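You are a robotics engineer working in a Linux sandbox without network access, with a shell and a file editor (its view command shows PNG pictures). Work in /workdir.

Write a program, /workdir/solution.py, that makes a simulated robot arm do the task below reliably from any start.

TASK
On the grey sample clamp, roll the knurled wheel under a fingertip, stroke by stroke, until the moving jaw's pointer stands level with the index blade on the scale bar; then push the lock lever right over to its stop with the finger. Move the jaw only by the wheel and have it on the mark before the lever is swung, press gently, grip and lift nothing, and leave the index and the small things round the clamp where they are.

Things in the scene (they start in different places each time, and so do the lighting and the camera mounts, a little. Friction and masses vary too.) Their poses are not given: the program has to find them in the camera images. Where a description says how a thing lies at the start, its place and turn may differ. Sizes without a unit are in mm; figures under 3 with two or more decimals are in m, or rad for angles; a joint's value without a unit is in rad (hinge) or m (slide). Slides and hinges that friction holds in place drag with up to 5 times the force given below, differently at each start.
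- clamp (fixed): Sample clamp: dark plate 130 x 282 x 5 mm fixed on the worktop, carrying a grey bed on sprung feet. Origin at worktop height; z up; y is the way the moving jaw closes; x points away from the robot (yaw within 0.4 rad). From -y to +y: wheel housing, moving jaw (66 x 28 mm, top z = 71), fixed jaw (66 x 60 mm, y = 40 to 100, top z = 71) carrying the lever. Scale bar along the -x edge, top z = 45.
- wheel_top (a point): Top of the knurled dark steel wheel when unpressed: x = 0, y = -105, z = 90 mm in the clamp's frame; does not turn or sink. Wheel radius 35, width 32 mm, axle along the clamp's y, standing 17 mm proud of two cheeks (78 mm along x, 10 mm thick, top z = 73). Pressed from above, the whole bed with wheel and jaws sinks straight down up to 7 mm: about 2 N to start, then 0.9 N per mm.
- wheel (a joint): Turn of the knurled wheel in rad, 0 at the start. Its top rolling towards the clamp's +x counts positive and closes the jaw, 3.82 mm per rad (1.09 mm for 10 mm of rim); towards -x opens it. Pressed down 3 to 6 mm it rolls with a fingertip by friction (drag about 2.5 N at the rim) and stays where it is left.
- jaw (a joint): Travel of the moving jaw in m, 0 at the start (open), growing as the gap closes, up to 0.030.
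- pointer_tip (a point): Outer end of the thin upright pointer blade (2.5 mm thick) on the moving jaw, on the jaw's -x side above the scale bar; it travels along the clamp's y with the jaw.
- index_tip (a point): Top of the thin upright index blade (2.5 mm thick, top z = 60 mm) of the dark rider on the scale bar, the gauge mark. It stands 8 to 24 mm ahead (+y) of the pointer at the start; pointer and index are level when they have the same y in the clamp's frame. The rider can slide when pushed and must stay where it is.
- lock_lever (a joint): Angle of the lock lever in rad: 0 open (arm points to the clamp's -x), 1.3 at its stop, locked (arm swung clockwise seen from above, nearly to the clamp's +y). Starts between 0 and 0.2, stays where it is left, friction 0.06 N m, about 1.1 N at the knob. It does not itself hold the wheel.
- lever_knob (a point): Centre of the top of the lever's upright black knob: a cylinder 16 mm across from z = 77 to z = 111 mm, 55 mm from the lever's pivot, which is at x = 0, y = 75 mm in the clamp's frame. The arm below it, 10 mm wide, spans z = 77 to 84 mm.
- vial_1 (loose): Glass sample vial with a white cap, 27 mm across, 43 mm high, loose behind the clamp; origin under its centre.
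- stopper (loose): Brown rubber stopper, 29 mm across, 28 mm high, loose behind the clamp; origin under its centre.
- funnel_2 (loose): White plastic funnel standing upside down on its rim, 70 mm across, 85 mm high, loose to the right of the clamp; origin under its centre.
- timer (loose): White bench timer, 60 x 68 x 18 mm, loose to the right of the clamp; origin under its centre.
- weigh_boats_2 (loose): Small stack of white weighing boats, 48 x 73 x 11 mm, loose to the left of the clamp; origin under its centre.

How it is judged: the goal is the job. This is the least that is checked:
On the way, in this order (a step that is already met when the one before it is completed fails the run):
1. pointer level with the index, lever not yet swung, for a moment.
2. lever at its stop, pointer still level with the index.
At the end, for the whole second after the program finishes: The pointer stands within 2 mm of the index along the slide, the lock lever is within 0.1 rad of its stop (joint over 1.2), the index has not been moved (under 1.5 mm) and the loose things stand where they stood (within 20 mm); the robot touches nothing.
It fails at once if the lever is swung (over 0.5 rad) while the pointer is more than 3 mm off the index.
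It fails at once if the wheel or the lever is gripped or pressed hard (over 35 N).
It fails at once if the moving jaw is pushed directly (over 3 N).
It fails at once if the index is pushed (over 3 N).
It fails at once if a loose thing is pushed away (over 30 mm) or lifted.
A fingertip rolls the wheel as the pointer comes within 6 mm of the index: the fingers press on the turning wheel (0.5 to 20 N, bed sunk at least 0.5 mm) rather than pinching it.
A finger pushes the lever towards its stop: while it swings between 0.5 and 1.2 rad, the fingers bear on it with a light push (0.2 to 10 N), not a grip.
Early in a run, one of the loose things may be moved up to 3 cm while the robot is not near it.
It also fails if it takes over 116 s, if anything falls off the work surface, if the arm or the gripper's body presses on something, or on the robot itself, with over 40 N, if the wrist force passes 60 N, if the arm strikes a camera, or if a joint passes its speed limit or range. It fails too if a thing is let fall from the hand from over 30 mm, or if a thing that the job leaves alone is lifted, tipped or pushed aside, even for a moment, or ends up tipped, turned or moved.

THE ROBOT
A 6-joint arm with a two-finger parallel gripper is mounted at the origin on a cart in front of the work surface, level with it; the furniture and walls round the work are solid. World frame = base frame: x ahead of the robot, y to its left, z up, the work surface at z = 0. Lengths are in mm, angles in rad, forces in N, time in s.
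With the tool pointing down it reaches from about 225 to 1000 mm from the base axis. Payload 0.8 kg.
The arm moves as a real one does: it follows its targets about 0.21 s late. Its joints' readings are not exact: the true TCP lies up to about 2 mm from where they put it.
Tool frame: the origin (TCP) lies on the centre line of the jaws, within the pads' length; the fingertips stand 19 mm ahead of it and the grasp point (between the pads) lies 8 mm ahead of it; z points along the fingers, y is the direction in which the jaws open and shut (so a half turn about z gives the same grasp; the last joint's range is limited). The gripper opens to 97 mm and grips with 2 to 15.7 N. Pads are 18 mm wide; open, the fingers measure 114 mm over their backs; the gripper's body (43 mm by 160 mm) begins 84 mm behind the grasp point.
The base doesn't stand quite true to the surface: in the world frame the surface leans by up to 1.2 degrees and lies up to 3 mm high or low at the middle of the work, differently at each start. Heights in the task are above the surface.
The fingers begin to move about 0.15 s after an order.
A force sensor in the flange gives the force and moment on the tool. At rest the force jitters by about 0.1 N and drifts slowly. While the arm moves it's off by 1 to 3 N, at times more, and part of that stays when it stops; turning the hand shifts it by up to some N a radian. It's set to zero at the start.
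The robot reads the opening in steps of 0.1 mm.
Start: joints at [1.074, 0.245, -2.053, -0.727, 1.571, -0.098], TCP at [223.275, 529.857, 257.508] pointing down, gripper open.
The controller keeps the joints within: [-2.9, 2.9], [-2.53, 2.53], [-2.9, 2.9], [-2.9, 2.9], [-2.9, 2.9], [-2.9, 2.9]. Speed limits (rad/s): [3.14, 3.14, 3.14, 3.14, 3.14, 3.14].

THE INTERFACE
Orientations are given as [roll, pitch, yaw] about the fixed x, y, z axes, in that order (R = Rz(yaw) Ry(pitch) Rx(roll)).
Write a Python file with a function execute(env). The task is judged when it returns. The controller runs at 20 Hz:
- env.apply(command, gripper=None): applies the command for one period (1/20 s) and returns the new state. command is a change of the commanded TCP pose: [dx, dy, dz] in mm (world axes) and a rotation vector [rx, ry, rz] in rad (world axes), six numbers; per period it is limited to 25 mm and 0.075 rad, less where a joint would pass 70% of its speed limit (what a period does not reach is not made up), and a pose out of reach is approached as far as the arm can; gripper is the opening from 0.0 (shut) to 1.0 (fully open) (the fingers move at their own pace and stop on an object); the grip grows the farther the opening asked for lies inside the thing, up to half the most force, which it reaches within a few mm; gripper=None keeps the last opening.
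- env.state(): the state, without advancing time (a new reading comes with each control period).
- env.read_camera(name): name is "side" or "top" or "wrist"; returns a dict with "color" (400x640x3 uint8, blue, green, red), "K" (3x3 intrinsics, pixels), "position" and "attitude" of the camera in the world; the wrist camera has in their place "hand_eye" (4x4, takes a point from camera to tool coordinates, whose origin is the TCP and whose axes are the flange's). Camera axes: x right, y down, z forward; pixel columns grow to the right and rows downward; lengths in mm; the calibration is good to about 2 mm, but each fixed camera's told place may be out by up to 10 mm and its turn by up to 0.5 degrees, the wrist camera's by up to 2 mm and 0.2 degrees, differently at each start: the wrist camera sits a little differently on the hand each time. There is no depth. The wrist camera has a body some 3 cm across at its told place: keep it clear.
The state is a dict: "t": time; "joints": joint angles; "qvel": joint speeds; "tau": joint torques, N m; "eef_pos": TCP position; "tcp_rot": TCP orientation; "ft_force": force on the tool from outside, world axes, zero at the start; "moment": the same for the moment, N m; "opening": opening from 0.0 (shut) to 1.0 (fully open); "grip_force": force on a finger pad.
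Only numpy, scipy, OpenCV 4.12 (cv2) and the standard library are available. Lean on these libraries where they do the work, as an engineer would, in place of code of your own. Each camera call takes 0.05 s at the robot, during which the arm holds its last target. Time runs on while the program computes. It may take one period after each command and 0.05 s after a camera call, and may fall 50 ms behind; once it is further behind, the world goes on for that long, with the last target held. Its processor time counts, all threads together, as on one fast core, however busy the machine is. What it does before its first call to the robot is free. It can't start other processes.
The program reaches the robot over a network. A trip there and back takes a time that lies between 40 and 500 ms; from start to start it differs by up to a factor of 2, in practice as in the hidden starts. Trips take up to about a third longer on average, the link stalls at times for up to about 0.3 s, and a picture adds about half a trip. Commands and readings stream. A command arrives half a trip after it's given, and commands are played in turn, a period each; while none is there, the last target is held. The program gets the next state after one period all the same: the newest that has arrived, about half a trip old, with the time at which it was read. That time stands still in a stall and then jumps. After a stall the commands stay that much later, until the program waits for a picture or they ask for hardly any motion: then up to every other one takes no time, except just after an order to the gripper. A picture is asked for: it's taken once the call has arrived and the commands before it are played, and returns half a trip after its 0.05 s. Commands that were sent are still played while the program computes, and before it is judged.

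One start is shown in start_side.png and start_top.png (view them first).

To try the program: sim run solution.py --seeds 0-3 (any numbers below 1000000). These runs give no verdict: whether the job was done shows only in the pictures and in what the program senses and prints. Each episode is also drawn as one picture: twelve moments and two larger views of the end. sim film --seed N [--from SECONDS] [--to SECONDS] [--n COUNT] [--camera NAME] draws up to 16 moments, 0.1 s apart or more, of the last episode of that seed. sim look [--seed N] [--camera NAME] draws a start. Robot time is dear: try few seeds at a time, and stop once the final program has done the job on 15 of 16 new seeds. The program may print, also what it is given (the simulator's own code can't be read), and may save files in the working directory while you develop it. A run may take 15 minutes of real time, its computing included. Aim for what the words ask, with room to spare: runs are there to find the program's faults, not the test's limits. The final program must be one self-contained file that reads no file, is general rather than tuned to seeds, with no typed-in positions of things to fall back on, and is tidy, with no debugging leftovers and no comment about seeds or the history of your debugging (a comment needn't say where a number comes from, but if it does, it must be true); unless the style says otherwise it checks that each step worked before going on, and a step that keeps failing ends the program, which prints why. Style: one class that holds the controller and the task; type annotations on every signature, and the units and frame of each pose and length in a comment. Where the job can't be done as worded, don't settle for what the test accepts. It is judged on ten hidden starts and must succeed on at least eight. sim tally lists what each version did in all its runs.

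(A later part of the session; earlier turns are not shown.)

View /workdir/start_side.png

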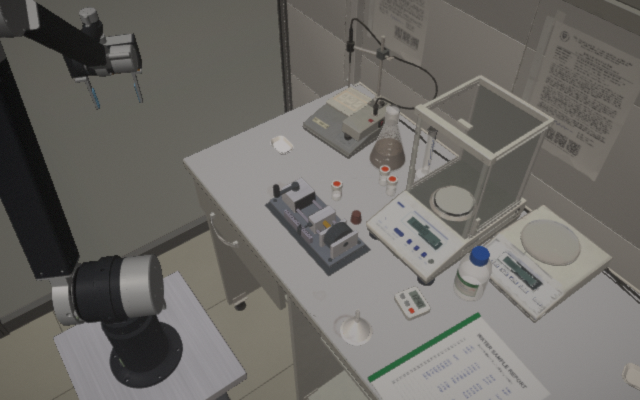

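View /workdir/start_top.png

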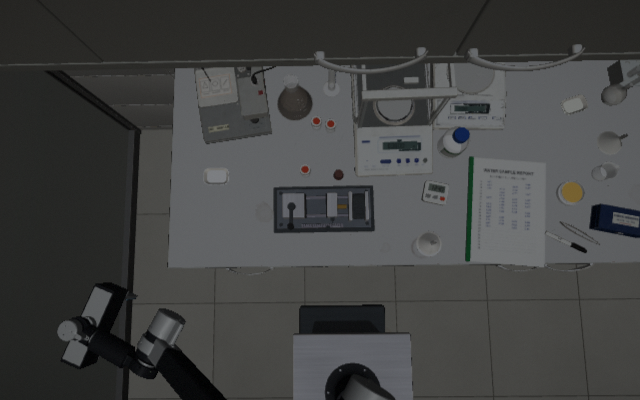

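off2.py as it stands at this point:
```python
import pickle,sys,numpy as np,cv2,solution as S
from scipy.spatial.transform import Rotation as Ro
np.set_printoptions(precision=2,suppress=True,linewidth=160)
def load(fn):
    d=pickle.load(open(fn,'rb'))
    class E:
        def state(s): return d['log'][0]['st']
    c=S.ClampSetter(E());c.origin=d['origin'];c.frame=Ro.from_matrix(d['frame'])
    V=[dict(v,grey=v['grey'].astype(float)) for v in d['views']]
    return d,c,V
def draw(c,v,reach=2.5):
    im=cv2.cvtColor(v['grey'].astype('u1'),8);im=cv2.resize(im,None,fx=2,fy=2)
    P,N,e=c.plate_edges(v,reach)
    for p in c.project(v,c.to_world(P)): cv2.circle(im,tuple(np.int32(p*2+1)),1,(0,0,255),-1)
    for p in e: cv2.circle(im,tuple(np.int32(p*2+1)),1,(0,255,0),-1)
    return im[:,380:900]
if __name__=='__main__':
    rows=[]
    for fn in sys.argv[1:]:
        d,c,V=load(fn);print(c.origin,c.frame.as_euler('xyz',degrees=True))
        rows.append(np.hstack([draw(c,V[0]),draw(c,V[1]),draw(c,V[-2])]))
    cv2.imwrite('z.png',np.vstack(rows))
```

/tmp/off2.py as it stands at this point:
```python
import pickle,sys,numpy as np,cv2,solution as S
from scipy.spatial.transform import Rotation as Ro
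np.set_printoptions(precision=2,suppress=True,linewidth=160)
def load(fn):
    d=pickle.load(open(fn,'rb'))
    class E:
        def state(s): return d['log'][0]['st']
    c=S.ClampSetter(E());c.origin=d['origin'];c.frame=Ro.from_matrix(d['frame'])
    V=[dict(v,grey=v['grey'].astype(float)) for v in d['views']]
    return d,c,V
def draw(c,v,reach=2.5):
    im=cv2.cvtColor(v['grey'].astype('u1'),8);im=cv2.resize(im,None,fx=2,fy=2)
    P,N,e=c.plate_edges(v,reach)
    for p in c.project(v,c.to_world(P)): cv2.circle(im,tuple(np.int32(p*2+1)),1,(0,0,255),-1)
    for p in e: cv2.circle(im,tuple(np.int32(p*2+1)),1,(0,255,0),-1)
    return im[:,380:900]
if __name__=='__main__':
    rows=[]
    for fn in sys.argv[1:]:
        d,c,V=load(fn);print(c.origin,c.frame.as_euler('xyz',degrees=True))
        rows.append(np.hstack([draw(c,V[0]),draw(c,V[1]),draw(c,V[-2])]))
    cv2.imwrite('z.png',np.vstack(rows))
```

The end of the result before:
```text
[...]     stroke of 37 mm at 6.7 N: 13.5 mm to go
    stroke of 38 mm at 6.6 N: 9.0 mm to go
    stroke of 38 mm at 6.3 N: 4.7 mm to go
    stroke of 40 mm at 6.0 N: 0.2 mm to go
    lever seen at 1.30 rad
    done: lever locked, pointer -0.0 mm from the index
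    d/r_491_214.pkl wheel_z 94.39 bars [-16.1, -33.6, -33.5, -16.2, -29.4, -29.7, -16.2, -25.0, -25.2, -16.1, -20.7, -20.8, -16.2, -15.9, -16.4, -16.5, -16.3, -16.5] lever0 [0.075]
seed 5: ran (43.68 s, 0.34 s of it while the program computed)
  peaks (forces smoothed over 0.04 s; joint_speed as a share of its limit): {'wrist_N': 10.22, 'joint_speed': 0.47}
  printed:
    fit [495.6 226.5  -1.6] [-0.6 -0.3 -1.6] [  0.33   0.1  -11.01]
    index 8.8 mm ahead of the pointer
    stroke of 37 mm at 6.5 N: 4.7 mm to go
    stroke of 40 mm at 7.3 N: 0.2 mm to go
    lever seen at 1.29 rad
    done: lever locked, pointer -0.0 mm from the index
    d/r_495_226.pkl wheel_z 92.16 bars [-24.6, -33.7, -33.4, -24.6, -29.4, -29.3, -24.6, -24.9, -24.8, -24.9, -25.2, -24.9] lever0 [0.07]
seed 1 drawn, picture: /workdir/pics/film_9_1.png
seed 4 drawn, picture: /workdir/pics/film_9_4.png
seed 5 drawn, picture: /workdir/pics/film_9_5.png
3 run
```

```bash
cd /workdir; sim film --seed 4 --camera wrist --from 12 --to 48 --n 16; cat > off5.py <<'E'
from off2 import *
ims=[]
for fn in sys.argv[1:]:
    d,c,V=load(fn);L=d['log'];e=[e for e in d['ev'] if e[0]=='push_lever']
    if not e: continue
    e=e[0];tip=np.array([l['tip'] for l in L]);F=np.array([l['st']['ft_force'] for l in L]);R=Ro.from_euler('xyz',[l['st']['tcp_rot'] for l in L]).as_matrix();i=np.arange(len(L))
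    free=(i>e[3])&(tip[:,2]>118)
    A=np.concatenate([R,np.broadcast_to(np.eye(3),R.shape)],2);b=np.linalg.lstsq(A[free].reshape(-1,6),F[free].ravel(),rcond=1e-3)[0];G=F-A@b
    ang=np.arctan2(tip[:,1]-75,-tip[:,0])+np.arctan2(16.5,55);low=(i>e[3])&(i<e[4])&(tip[:,2]<97);m=low&(ang>.5)&(ang<1.2);n=np.linalg.norm(G,axis=1)
    r=np.hypot(tip[:,0],tip[:,1]-75)-57.4
    W=[];Z=[]
    for s in d['ev']:
        if s[0]=='stroke': W.append(max(np.linalg.norm(l['f']) for l in L[s[3]+20:s[4]]))
    print(fn,'swing N med %.1f max %.1f; stop %.1f; resid %.1f; radial %.1f..%.1f; zmin %.1f; end angle %.3f; wheel max %.1f'%(np.median(n[m]),n[m].max(),n[low].max(),n[free].mean(),r[m].min(),r[m].max(),tip[low,2].min(),ang[low].max(),max(W)))
    v=V[-1];u=c.project(v,c.to_world([-48,d['log'][-1]['tip'][1]+77,55])).astype(int)
    im=cv2.resize(cv2.convertScaleAbs(v['grey'][u[1]-22:u[1]+22,u[0]-28:u[0]+22],alpha=1.3),None,fx=7,fy=7,interpolation=cv2.INTER_CUBIC);ims.append(im)
while len(ims)%4: ims.append(ims[0]*0)
cv2.imwrite('z.png',np.vstack([np.hstack(ims[i:i+4]) for i in range(0,len(ims),4)]))
E
python3 off5.py d/r_545_237.pkl d/r_491_214.pkl d/r_495_226.pkl d/r_498_79.pkl d/r_525_175.pkl; ls -t pics | head -1
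```

View /workdir/z.png

```text
picture: /workdir/pics/part_0_4.png
d/r_545_237.pkl swing N med 5.9 max 7.2; stop 11.4; resid 0.8; radial -0.3..1.2; zmin 89.7; end angle 1.343; wheel max 10.5
d/r_491_214.pkl swing N med 3.8 max 4.8; stop 8.2; resid 0.8; radial -2.6..0.0; zmin 89.2; end angle 1.313; wheel max 9.3
d/r_495_226.pkl swing N med 2.8 max 3.6; stop 9.1; resid 0.8; radial -1.8..0.0; zmin 90.0; end angle 1.278; wheel max 10.6
d/r_498_79.pkl swing N med 5.9 max 6.5; stop 12.7; resid 0.9; radial -0.6..-0.3; zmin 89.8; end angle 1.265; wheel max 10.5
d/r_525_175.pkl swing N med 4.9 max 5.7; stop 11.7; resid 0.8; radial -1.0..1.7; zmin 90.6; end angle 1.279; wheel max 8.5
part_0_4.png
```

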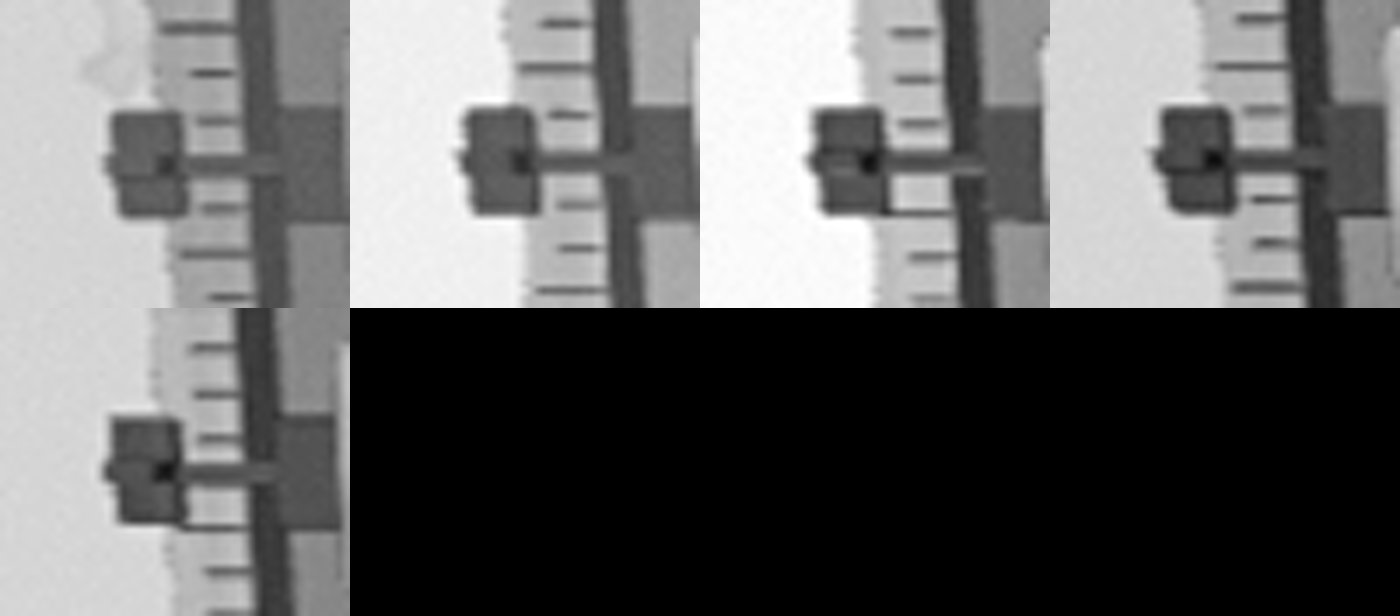

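View /workdir/pics/part_0_4.png

```bash
cd /workdir; cat solution.py; awk 'length>100' solution.py
```

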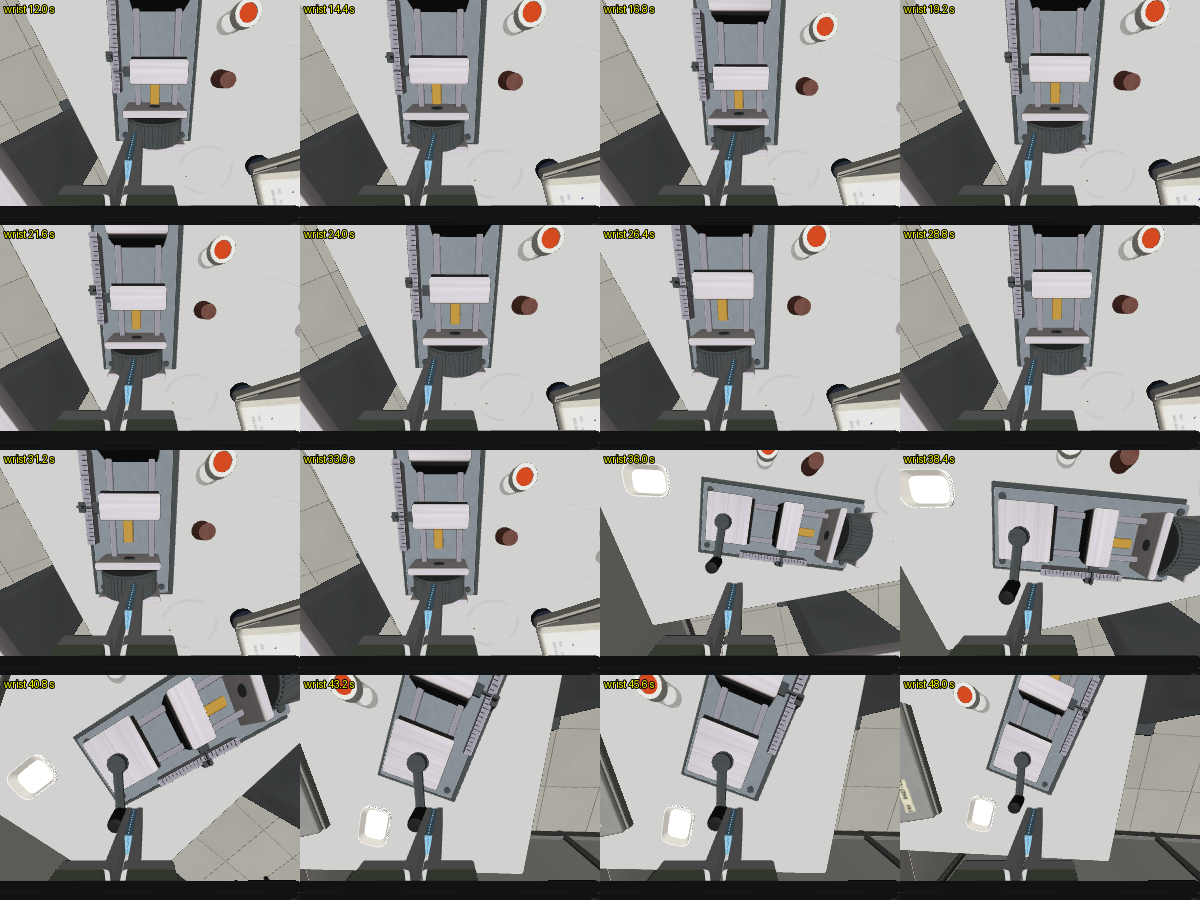

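```text
"""Roll the sample clamp's wheel until the pointer meets the index, then lock the lever.

Units are mm, rad, N and s throughout. Frames:
  world  the robot's base frame;
  clamp  origin on the worktop, z up, y the way the jaw closes, x away from the robot;
  tool   origin at the TCP, z along the fingers, y the way they open.
The fingers stay shut and pointing down. "Yaw" is the angle of the tool's x in the clamp frame.
"""
from typing import Any, Callable

import cv2
import numpy as np
from scipy.ndimage import gaussian_filter1d, map_coordinates, uniform_filter1d
from scipy.optimize import least_squares
from scipy.spatial.transform import Rotation

Array = np.ndarray
View = dict[str, Array]  # "grey" image, "K", camera "rotation" and "position" (world, mm)

PERIOD = 0.05  # s
TIP_AHEAD = 19.0  # mm, fingertips ahead of the TCP along tool z
TIP_HALF = 8.5  # mm, half thickness of the shut fingers along tool y

# Shape of the clamp: mm, clamp frame.
PLATE_CENTRE = np.array([0.0, -11.0, 0.0])
PLATE_HALF = np.array([65.0, 141.0])
PLATE_TOP = 5.0
WHEEL_TOP = np.array([0.0, -105.0, 90.0])
WHEEL_RADIUS = 35.0
JAW_PER_RIM = 3.82 / WHEEL_RADIUS  # mm of jaw for a mm of rim
PIVOT = np.array([0.0, 75.0, 0.0])
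LEVER_LENGTH = 55.0
KNOB_RADIUS = 8.0
HUB_RADIUS = 10.0
ARM_HALF, ARM_TOP = 5.0, 84.0
LEVER_STOP = 1.3  # rad
# Bars seen from above: (x range, y range searched, height of the top, width along y).
JAW_BAR = ((-20.0, 28.0), (-45.0, 5.0), 71.0, 28.0)
RIDER_BAR = ((-61.0, -52.0), (-36.0, 0.0), 49.0, 12.0)
POINTER_X, POINTER_Z, BLADE_WIDTH = (-48.0, -42.0), 60.0, 2.5

WHEEL_YAW = np.pi / 2  # rad; with a finger on the wheel the camera then hangs over the gauge
CLEAR_Z = 135.0  # mm, clamp frame: fingertip height that clears the whole clamp
HOVER_Z = 105.0  # mm, clamp frame: fingertip height that clears the wheel
SURVEY_Z = 170.0  # mm, clamp frame: fingertip height for pictures of the plate
PUSH_Z = 92.0  # mm, clamp frame: fingertip height beside the knob
MAX_ADVANCE = 5.0  # mm of jaw in one stroke
EXTRA_RIM = 3.0  # mm of rim that setting down and lifting off add to a stroke
PRESS_DEPTH, MAX_DEPTH = 4.8, 7.8  # mm below the wheel's top: at first, and if the wheel slips
LEVEL = 0.6  # mm between pointer and index that counts as level
MIN_CONTRAST = 12.0  # grey levels across the outline of the lever
FORCE_LIMIT = 20.0  # N, any contact above this is broken off
LAST_STROKE_TIME = 82.0  # s, leaves time for the lever


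class ClampSetter:
    """Motion controller, vision and task sequence. A failed step raises RuntimeError."""

    def __init__(self, env: Any) -> None:
        self.env = env
        self.state: dict[str, Any] = env.state()
        # Commanded TCP pose: world frame, mm.
        self.position: Array = np.array(self.state["eef_pos"], float)
        self.attitude: Rotation = Rotation.from_euler("xyz", self.state["tcp_rot"])
        # Clamp frame in the world: origin in mm and rotation.
        self.origin: Array = np.zeros(3)
        self.frame: Rotation = Rotation.identity()
        self.hand_eye: Array = np.eye(4)  # camera to tool, mm
        self.force_zero: Array = np.zeros(3)  # N, world axes
        self.wheel_z: float = WHEEL_TOP[2]  # mm, clamp frame; refined by touch
        self.index_y: float = float(np.mean(RIDER_BAR[1]))  # mm, clamp frame; refined by sight

    # ------------------------------------------------------------------ motion

    def to_world(self, points: Array) -> Array:
        """Clamp-frame points (mm, any leading shape) in the world frame (mm)."""
        return np.asarray(points, float) @ self.frame.as_matrix().T + self.origin

    def to_clamp(self, points: Array) -> Array:
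        """World points (mm) in the clamp frame (mm)."""
        return (np.asarray(points, float) - self.origin) @ self.frame.as_matrix()

    def tool_pose(self, tip: Array, yaw: float) -> tuple[Array, Rotation]:
        """World TCP pose (mm) for a fingertip point (mm, clamp frame) and yaw (rad)."""
        attitude = self.frame * Rotation.from_euler("xyz", [np.pi, 0.0, yaw])
        return self.to_world(np.add(tip, [0.0, 0.0, TIP_AHEAD])), attitude

    def tip(self) -> Array:
        """Measured fingertip point: mm, clamp frame."""
        attitude = Rotation.from_euler("xyz", self.state["tcp_rot"])
        return self.to_clamp(self.state["eef_pos"] + attitude.apply([0.0, 0.0, TIP_AHEAD]))

    def force(self) -> Array:
        """Force on the tool since the last taring: N, clamp axes."""
        return self.frame.inv().apply(self.state["ft_force"] - self.force_zero)

    def command(self, position: Array, attitude: Rotation) -> None:
        """Command a TCP pose (mm, world) for one period, fingers shut."""
        turn = (attitude * self.attitude.inv()).as_rotvec()
        self.state = self.env.apply(np.r_[position - self.position, turn], 0.0)
        self.position, self.attitude = position, attitude

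    def hold(self, periods: int = 1) -> None:
        """Keep the commanded pose for some periods."""
        for _ in range(periods):
            self.command(self.position, self.attitude)

    def move(self, tip: Array, yaw: float, speed: float = 180.0) -> None:
        """Move the fingertip to a point (mm, clamp frame) and yaw (rad); speed in mm/s."""
        self.move_tcp(*self.tool_pose(tip, yaw), speed)

    def move_tcp(self, goal: Array, goal_attitude: Rotation, speed: float = 180.0) -> None:
        """Smooth straight move to a TCP pose (mm, world) at a mean speed in mm/s."""
        start, start_attitude = self.position, self.attitude
        turn = (goal_attitude * start_attitude.inv()).as_rotvec()
        duration = max(np.linalg.norm(goal - start) / speed, np.linalg.norm(turn) / 0.8, 0.3)
        for share in self.ease(duration):
            self.command(start + share * (goal - start),
                         Rotation.from_rotvec(share * turn) * start_attitude)

    @staticmethod
    def ease(duration: float) -> Array:
        """Shares of a path, one for each period, that start and end at rest."""
        steps = int(np.ceil(duration / PERIOD))
        return (1.0 - np.cos(np.pi * np.arange(1, steps + 1) / steps)) / 2.0

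    def settle(self, tolerance: float = 0.7, timeout: float = 2.0) -> None:
        """Wait until the TCP is read within a tolerance (mm) of its commanded place."""
        for _ in range(int(timeout / PERIOD)):
            self.hold()
            near = np.linalg.norm(self.state["eef_pos"] - self.position) < tolerance
            if near and np.abs(self.state["qvel"]).max() < 0.03:
                return

    def mean_reading(self, key: str, periods: int) -> Array:
        """Average of a state entry while holding still."""
        readings = []
        for _ in range(periods):
            self.hold()
            readings.append(self.state[key])
        return np.mean(readings, axis=0)

    def tare(self) -> None:
        """Zero the force; the arm must be at rest and touch nothing."""
        self.force_zero = self.mean_reading("ft_force", 4)

    def follow(self, path: list[tuple[Array, float]], stop: Callable[[], bool]) -> bool:
        """Play (fingertip in mm in the clamp frame, yaw) pairs; True if stop() cut them short."""
        for tip, yaw in path:
            self.command(*self.tool_pose(tip, yaw))
            if stop():
                return True
        return False

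    def overloaded(self) -> bool:
        """Whether the contact force is above the limit."""
        return bool(np.linalg.norm(self.force()) > FORCE_LIMIT)

    def rise(self, height: float) -> None:
        """Lift the fingertip straight up to a height (mm, clamp frame) if it is lower."""
        tip = self.to_clamp(self.position) - [0.0, 0.0, TIP_AHEAD]
        if tip[2] < height:
            yaw = (self.frame.inv() * self.attitude).as_euler("xyz")[2]
            self.move(np.r_[tip[:2], height], yaw, 70.0)

    # ------------------------------------------------------------------ vision

    def photograph(self, x: float, y: float, height: float) -> View:
        """Wrist picture with the camera over (x, y), fingertip at a height; mm, clamp frame.

        The yaw is always the same, so the camera's mounting error is the same in all pictures.
        """
        offset = Rotation.from_euler("xyz", [np.pi, 0.0, WHEEL_YAW]).apply(self.hand_eye[:3, 3])
        self.move(np.array([x - offset[0], y - offset[1], height]), WHEEL_YAW)
        self.settle(1.5)
        picture = self.env.read_camera("wrist")
        self.hold()
        tool = Rotation.from_euler("xyz", self.state["tcp_rot"]).as_matrix()
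        return {"grey": cv2.cvtColor(picture["color"], cv2.COLOR_BGR2GRAY).astype(float),
                "K": picture["K"], "rotation": tool @ self.hand_eye[:3, :3],
                "position": self.state["eef_pos"] + tool @ self.hand_eye[:3, 3]}

    @staticmethod
    def project(view: View, points: Array) -> Array:
        """Pixels (column, row) of world points (mm)."""
        rays = (points - view["position"]) @ view["rotation"] @ view["K"].T
        return rays[..., :2] / rays[..., 2:]

    def sample(self, view: View, points: Array) -> Array:
        """Grey values at clamp-frame points (mm); NaN outside the picture."""
        pixels = self.project(view, self.to_world(points))
        return map_coordinates(view["grey"], [pixels[..., 1], pixels[..., 0]],
                               order=1, cval=np.nan)

    def find_plate(self) -> None:
        """Rough clamp frame: match the dark plate's outline in the top camera's picture."""
        picture = self.env.read_camera("top")
        cell, corner = 3.0, np.array([200.0, -600.0])  # mm; map of the worktop in reach, world
        to_plane = np.column_stack([[cell, 0, 0], [0, cell, 0],
                                    np.r_[corner, PLATE_TOP] - picture["position"]])
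        rotation = Rotation.from_euler("xyz", picture["attitude"]).as_matrix()
        grey = cv2.cvtColor(picture["color"], cv2.COLOR_BGR2GRAY).astype(np.float32)
        plan = cv2.warpPerspective(grey, picture["K"] @ rotation.T @ to_plane, (240, 420),
                                   flags=cv2.INTER_LINEAR | cv2.WARP_INVERSE_MAP,
                                   borderMode=cv2.BORDER_REPLICATE)
        half = np.array([45, 62])  # cells
        east, north = np.meshgrid(*(np.arange(-h, h + 1) * cell for h in half))
        matches = []
        for yaw in np.arange(-0.5, 0.51, 0.025):
            outside = np.maximum(abs(np.cos(yaw) * east + np.sin(yaw) * north) - PLATE_HALF[0],
                                 abs(np.cos(yaw) * north - np.sin(yaw) * east) - PLATE_HALF[1])
            bands = [((low < outside) & (outside <= low + 18)).astype(np.float32)
                     for low in (-18, 0)]
            inner, outer = (cv2.matchTemplate(plan, b / b.sum(), cv2.TM_CCORR) for b in bands)
            weights = sum(b / b.sum() for b in bands) / 2
            variance = cv2.matchTemplate(plan**2, weights, cv2.TM_CCORR) - (inner + outer)**2 / 4
            contrast = (outer - inner) / 2 / np.sqrt(np.maximum(variance, 0) + 4)
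            _, score, _, place = cv2.minMaxLoc(contrast)
            matches.append((score, yaw, place))
        score, yaw, place = max(matches)
        if score < 0.65:
            raise RuntimeError(f"no clamp in the top picture (best match {score:.2f})")
        self.frame = Rotation.from_euler("z", yaw)
        self.origin = np.r_[corner + (half + place) * cell, 0.0] - self.frame.apply(PLATE_CENTRE)

    def outline_contrast(self, view: View, points: Array, outward: Array) -> Array:
        """How much lighter it is outside than inside each of some candidate outlines.

        Points (candidate, point, 3) and the outward steps from them are in mm, clamp frame.
        """
        step = self.sample(view, points + outward) - self.sample(view, points - outward)
        return np.nan_to_num(step).mean(axis=1)

    @staticmethod
    def shifts(reach: float, step: float) -> Array:
        """Square grid of level shifts (mm)."""
        line = np.arange(-reach, reach + step / 2, step)
        return np.array([[x, y, 0.0] for x in line for y in line])

    def plate_outline(self, view: View) -> tuple[Array, Array]:
        """Points (mm, clamp frame) and outward normals of the plate's outline near the camera,
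        where neither the clamp's upper parts nor the fingers hide it."""
        points, normals = [], []
        for axis in (0, 1):
            for side in (-1.0, 1.0):
                for along in np.linspace(-0.95, 0.95, 50):
                    share = np.roll([side, along], axis)
                    points.append(PLATE_CENTRE + np.r_[share * PLATE_HALF, PLATE_TOP])
                    normals.append(side * np.eye(3)[axis])
        points, normals = np.array(points), np.array(normals)
        near = np.abs(points[:, 1] - self.to_clamp(view["position"])[1]) < 105.0
        return points[near], normals[near]

    def plate_edges(self, view: View, reach: float) -> tuple[Array, Array, Array]:
        """Outline points (mm, clamp frame) with a dark-to-light edge within a reach (mm), their
        normals, and the pixels of those edges."""
        points, normals = self.plate_outline(view)
        offsets = np.arange(-reach, reach + 0.01, 0.2)
        probes = points[:, None] + normals[:, None] * offsets[:, None]
        slope = gaussian_filter1d(self.sample(view, probes), 3.0, order=1, axis=1, mode="nearest")
        found = slope.max(axis=1) > 1.5  # false for probes that leave the picture
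        edges = probes[found, slope[found].argmax(axis=1)]
        return points[found], normals[found], self.project(view, self.to_world(edges))

    def fit_plate(self, views: list[View]) -> None:
        """Refine the clamp frame on the plate's outline in wrist pictures."""
        votes = 20  # edge points' worth of belief that the worktop is nearly level

        def misfit(pose: Array, edges: list[tuple[Array, Array, Array]]) -> Array:
            """Edge distances (pixels) for a clamp pose: world origin (mm), Euler angles."""
            frame = Rotation.from_euler("xyz", pose[3:])
            terms = [np.repeat(pose[3:5] * 25.0, votes)]
            for view, (points, normals, pixels) in zip(views, edges):
                start, end = (self.project(view, frame.apply(p) + pose[:3])
                              for p in (points, points + np.cross(normals, [0, 0, 1])))
                along, off = end - start, pixels - start
                terms.append((off[:, 0] * along[:, 1] - off[:, 1] * along[:, 0])
                             / np.linalg.norm(along, axis=1))
            return np.concatenate(terms)

        shifts = self.shifts(30.0, 2.0)
        contrast = np.zeros(len(shifts))
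        for view in views:
            points, normals = self.plate_outline(view)
            contrast += self.outline_contrast(view, points + shifts[:, None], 2.5 * normals)
        self.origin = self.to_world(shifts[contrast.argmax()])
        limits = np.array([np.inf, np.inf, 10.0, 0.035, 0.035, np.inf])  # mm and rad
        for reach in (6.0, 4.0, 2.5):
            edges = [self.plate_edges(view, reach) for view in views]
            if min(len(points) for points, _, _ in edges) < 30:
                raise RuntimeError("the plate's outline is not in the wrist pictures")
            fit = least_squares(misfit, np.r_[self.origin, self.frame.as_euler("xyz")],
                                args=(edges,), bounds=(-limits, limits), loss="cauchy",
                                f_scale=reach / 5, x_scale=[1, 1, 1, 0.005, 0.005, 0.005],
                                max_nfev=30)
            self.origin, self.frame = fit.x[:3], Rotation.from_euler("xyz", fit.x[3:])
        agreeing = int(np.sum(np.abs(fit.fun[2 * votes:]) < 1.0))
        if agreeing < 120:
            raise RuntimeError(f"the plate's outline does not fit ({agreeing} edge points agree)")

    def find_bar(self, view: View, x_range: tuple[float, float], y_range: tuple[float, float],
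                 height: float, width: float, bright: bool) -> float:
        """Centre y of a bright or dark bar of known width and height; all mm, clamp frame."""
        step = 0.1
        xs = np.arange(*x_range, 0.5)
        ys = np.arange(y_range[0] - width / 2, y_range[1] + width / 2, step)
        grid = np.stack(np.meshgrid(xs, ys, [height], indexing="ij"), axis=-1)[:, :, 0]
        patch = uniform_filter1d(self.sample(view, grid), len(xs) // 2, axis=0)
        slope = gaussian_filter1d(patch, 5.0, order=1, axis=1, mode="nearest") / step
        slope *= 1.0 if bright else -1.0
        span = round(width / step)
        score = np.sqrt(np.maximum(slope[:, :-span], 0) * np.maximum(-slope[:, span:], 0))
        if not score.max() > 0.06 * patch.mean():
            raise RuntimeError(f"the gauge's {width:g} mm wide part is not to be seen")
        return float(ys[np.unravel_index(score.argmax(), score.shape)[1]] + width / 2)

    def read_gauge(self, height: float = HOVER_Z) -> float:
        """How far the index stands ahead of the pointer (mm along clamp y).

        The camera looks down the plane of the index, which leaves no parallax, and from the
        jaw's side, which sets the rider off against the worktop. The height is the
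        fingertip's (mm, clamp frame).
        """
        for _ in range(3):
            view = self.photograph(15.0, self.index_y, height)
            try:
                index = self.find_bar(view, *RIDER_BAR, bright=False)
                jaw = self.find_bar(view, *JAW_BAR, bright=True)
                pointer = self.find_bar(view, POINTER_X, (jaw - 2.0, jaw + 2.0), POINTER_Z,
                                        BLADE_WIDTH, bright=False)
            except RuntimeError as error:
                trouble = error
                continue
            self.index_y = index
            return index - pointer
        raise trouble

    def find_hub(self, view: View) -> Array:
        """Centre of the lever's dark hub at the height of its arm: mm, clamp frame."""
        turns = np.linspace(0.0, 2 * np.pi, 36, endpoint=False)
        ring = np.column_stack([np.cos(turns), np.sin(turns), np.zeros_like(turns)])
        hubs = PIVOT + [0.0, 0.0, ARM_TOP] + self.shifts(6.0, 0.4)
        contrast = self.outline_contrast(view, hubs[:, None] + HUB_RADIUS * ring, ring)
        if contrast.max() < MIN_CONTRAST:
            raise RuntimeError("the lever's hub is not to be seen")
        return hubs[contrast.argmax()]

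    def lever_angle(self, view: View) -> float:
        """Lever angle (rad): the direction of its dark arm from its hub, both in one picture."""
        hub = self.find_hub(view)
        angles = np.arange(-0.2, 1.5, 0.005)
        frames = Rotation.from_euler("z", -angles[:, None]).as_matrix().transpose(0, 2, 1)
        flanks = np.array([[-along, side * ARM_HALF, 0.0]
                           for along in np.arange(13.0, 44.0) for side in (-1.0, 1.0)])
        outward = np.sign(flanks) * [0.0, 0.8, 0.0]
        contrast = self.outline_contrast(view, hub + flanks @ frames, outward @ frames)
        if contrast.max() < MIN_CONTRAST:
            raise RuntimeError("the lever is not to be seen")
        return float(angles[contrast.argmax()])

    # ------------------------------------------------------------------ task

    def survey(self) -> float:
        """Locate the clamp and return the lever's angle (rad)."""
        self.hand_eye = np.array(self.env.read_camera("wrist")["hand_eye"])
        out_of_view = self.position, self.attitude
        for _ in range(2):
            try:
                self.find_plate()
                views = [self.photograph(-5.0, PIVOT[1], SURVEY_Z)]
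                # Only once the arm has moved and settled does the reading equal the command.
                self.position = self.mean_reading("eef_pos", 3)
                views.append(self.photograph(-5.0, -90.0, SURVEY_Z))
                self.fit_plate(views)
                # The flat plate tells little of the lean; the hub pins the frame at working height.
                self.origin = self.to_world((self.find_hub(views[0]) - PIVOT) * [1.0, 1.0, 0.0])
                return self.lever_angle(views[0])
            except RuntimeError as error:
                trouble = error
                self.move_tcp(*out_of_view)
                self.settle()
        raise trouble

    def touch_wheel(self) -> None:
        """Find the height of the wheel's top by touch."""
        heights = np.arange(WHEEL_TOP[2] + 9.0, WHEEL_TOP[2] - 10.0, -5.0 * PERIOD)
        self.move(np.r_[WHEEL_TOP[:2], heights[0]], WHEEL_YAW, 40.0)
        self.settle()
        self.tare()
        loaded: list[float] = []  # mm, fingertip heights in the present run of loaded readings

        def touching() -> bool:
            if self.force()[2] > 1.5:
                loaded.append(self.tip()[2])
            else:
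                loaded.clear()
            return len(set(loaded)) >= 4

        if not self.follow([(np.r_[WHEEL_TOP[:2], z], WHEEL_YAW) for z in heights], touching):
            raise RuntimeError("the fingertip did not meet the wheel")
        self.wheel_z = loaded[0] + 0.2
        self.rise(HOVER_Z)

    def rim_point(self, rim: float, depth: float) -> Array:
        """Fingertip point (mm, clamp frame) after rolling a length of rim (mm) from the middle,
        the bed sunk by depth (mm). The flat tip rides the crest, then its edge rides the arc."""
        flat = np.clip(rim, -TIP_HALF, TIP_HALF)
        angle = (rim - flat) / WHEEL_RADIUS
        return np.array([flat + WHEEL_RADIUS * np.sin(angle), WHEEL_TOP[1],
                         self.wheel_z - depth - WHEEL_RADIUS * (1 - np.cos(angle))])

    def stroke(self, rim: float, depth: float) -> float:
        """Roll a signed length of rim (mm), pressed down by depth (mm); returns the press (N)."""
        if rim < 0:
            depth -= 1.5  # joint friction makes the arm sag as it draws in
        start = self.rim_point(-rim / 2, depth)
        # Coming down aslant starts the joints in the stroke's direction, so they do not stick.
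        self.move(start + [-4.0 * np.sign(rim), 0.0, depth + 5.0], WHEEL_YAW, 70.0)
        self.settle(1.0)
        self.tare()
        self.move(start, WHEEL_YAW, 20.0)
        self.hold(6)
        path = [(self.rim_point((share - 0.5) * rim, depth), WHEEL_YAW)
                for share in self.ease(0.4 + abs(rim) / 35.0)]
        if self.follow(path + path[-1:] * 4, self.overloaded):
            raise RuntimeError("too much force on the wheel")
        press = self.mean_reading("ft_force", 4)[2] - self.force_zero[2]
        self.rise(HOVER_Z)
        return float(press)

    def set_jaw(self) -> None:
        """Stroke the wheel and read the gauge in turn until the pointer is level."""
        gap = self.read_gauge()
        print(f"index {gap:.1f} mm ahead of the pointer")
        self.touch_wheel()
        depth, poor_strokes = PRESS_DEPTH, 0
        while abs(gap) > LEVEL:
            if poor_strokes >= 4:
                raise RuntimeError("the wheel does not turn under the fingertip")
            if self.state["t"] > LAST_STROKE_TIME:
                raise RuntimeError(f"out of time with the pointer {gap:.1f} mm off")
            advance = gap / np.ceil(abs(gap) / MAX_ADVANCE)
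            rim = advance / JAW_PER_RIM - np.sign(gap) * EXTRA_RIM * (poor_strokes == 0)
            press = self.stroke(rim, depth)
            before, gap = gap, self.read_gauge()
            print(f"stroke of {rim:.0f} mm at {press:.1f} N: {gap:.1f} mm to go")
            if (before - gap) / advance > 0.6:
                poor_strokes = 0
                continue
            poor_strokes += 1
            if press < 3.0:
                self.touch_wheel()
            else:
                depth = min(depth + 1.0, MAX_DEPTH)

    @staticmethod
    def lever_point(angle: float, behind: float, height: float) -> Array:
        """Point (mm, clamp frame) a distance behind the knob's axis along its way, at a height,
        for a lever angle (rad)."""
        return PIVOT + Rotation.from_euler("z", -angle).apply([-LEVER_LENGTH, -behind, height])

    def push_lever(self, angle: float) -> None:
        """Swing the lever from an angle (rad) to its stop with the back of one finger."""
        contact = KNOB_RADIUS + TIP_HALF  # mm from the knob's axis to the fingers' centre
        first, last = angle - 0.16, LEVER_STOP - 0.09
        self.rise(CLEAR_Z)
        # Aslant, as on the wheel: the arm is already reaching out when the swing begins.
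        beside = self.lever_point(first, contact, PUSH_Z)
        slant = np.array([-16.0, -4.0, CLEAR_Z - PUSH_Z])
        self.move(beside + slant, -first)
        self.settle(1.0)
        self.tare()
        descent = [(beside + (1 - share) * slant, -first) for share in self.ease(1.3)]
        if self.follow(descent, lambda: self.force()[2] > 5.0):
            raise RuntimeError("the finger met something on its way down beside the knob")
        self.settle(0.5, 1.2)
        swing = first + (last - first) * self.ease(0.4 + (last - first) / 0.4)
        if self.follow([(self.lever_point(a, contact, PUSH_Z), -a) for a in swing],
                       self.overloaded):
            raise RuntimeError("the lever is blocked")
        self.settle(0.5, 1.5)
        # The hand no longer turns, so a rise over the present force means the stop.
        self.tare()
        way = np.array([np.sin(last), np.cos(last), 0.0])
        creep = [(self.lever_point(a, contact, PUSH_Z), -last)
                 for a in np.arange(last, LEVER_STOP + 0.16, 2.5 * PERIOD / LEVER_LENGTH)]
        self.follow(creep, lambda: -self.force() @ way > 4.0)
        self.move(self.lever_point(last - 0.08, contact, PUSH_Z), -last, 30.0)
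        self.rise(CLEAR_Z)

    def lock(self, angle: float) -> None:
        """Push the lever from an angle (rad) until the camera sees it at its stop."""
        for _ in range(2):
            self.push_lever(angle)
            angle = self.lever_angle(self.photograph(0.0, PIVOT[1] + 20.0, CLEAR_Z))
            print(f"lever seen at {angle:.2f} rad")
            if angle > LEVER_STOP - 0.05:
                return
        raise RuntimeError("the lever does not reach its stop")

    def run(self) -> None:
        """Do the whole task; if a step fails, lift the hand clear and say why."""
        try:
            angle = self.survey()
            self.set_jaw()
            self.lock(angle)
            gap = self.read_gauge(CLEAR_Z)
            if abs(gap) > 1.5:
                raise RuntimeError(f"the pointer is {gap:.1f} mm off after locking")
            print(f"done: lever locked, pointer {gap:.1f} mm from the index")
        except RuntimeError as error:
            print(f"stopped: {error}")
            self.rise(CLEAR_Z)
        self.settle()


def execute(env: Any) -> None:
    """Entry point."""
    ClampSetter(env).run()
```

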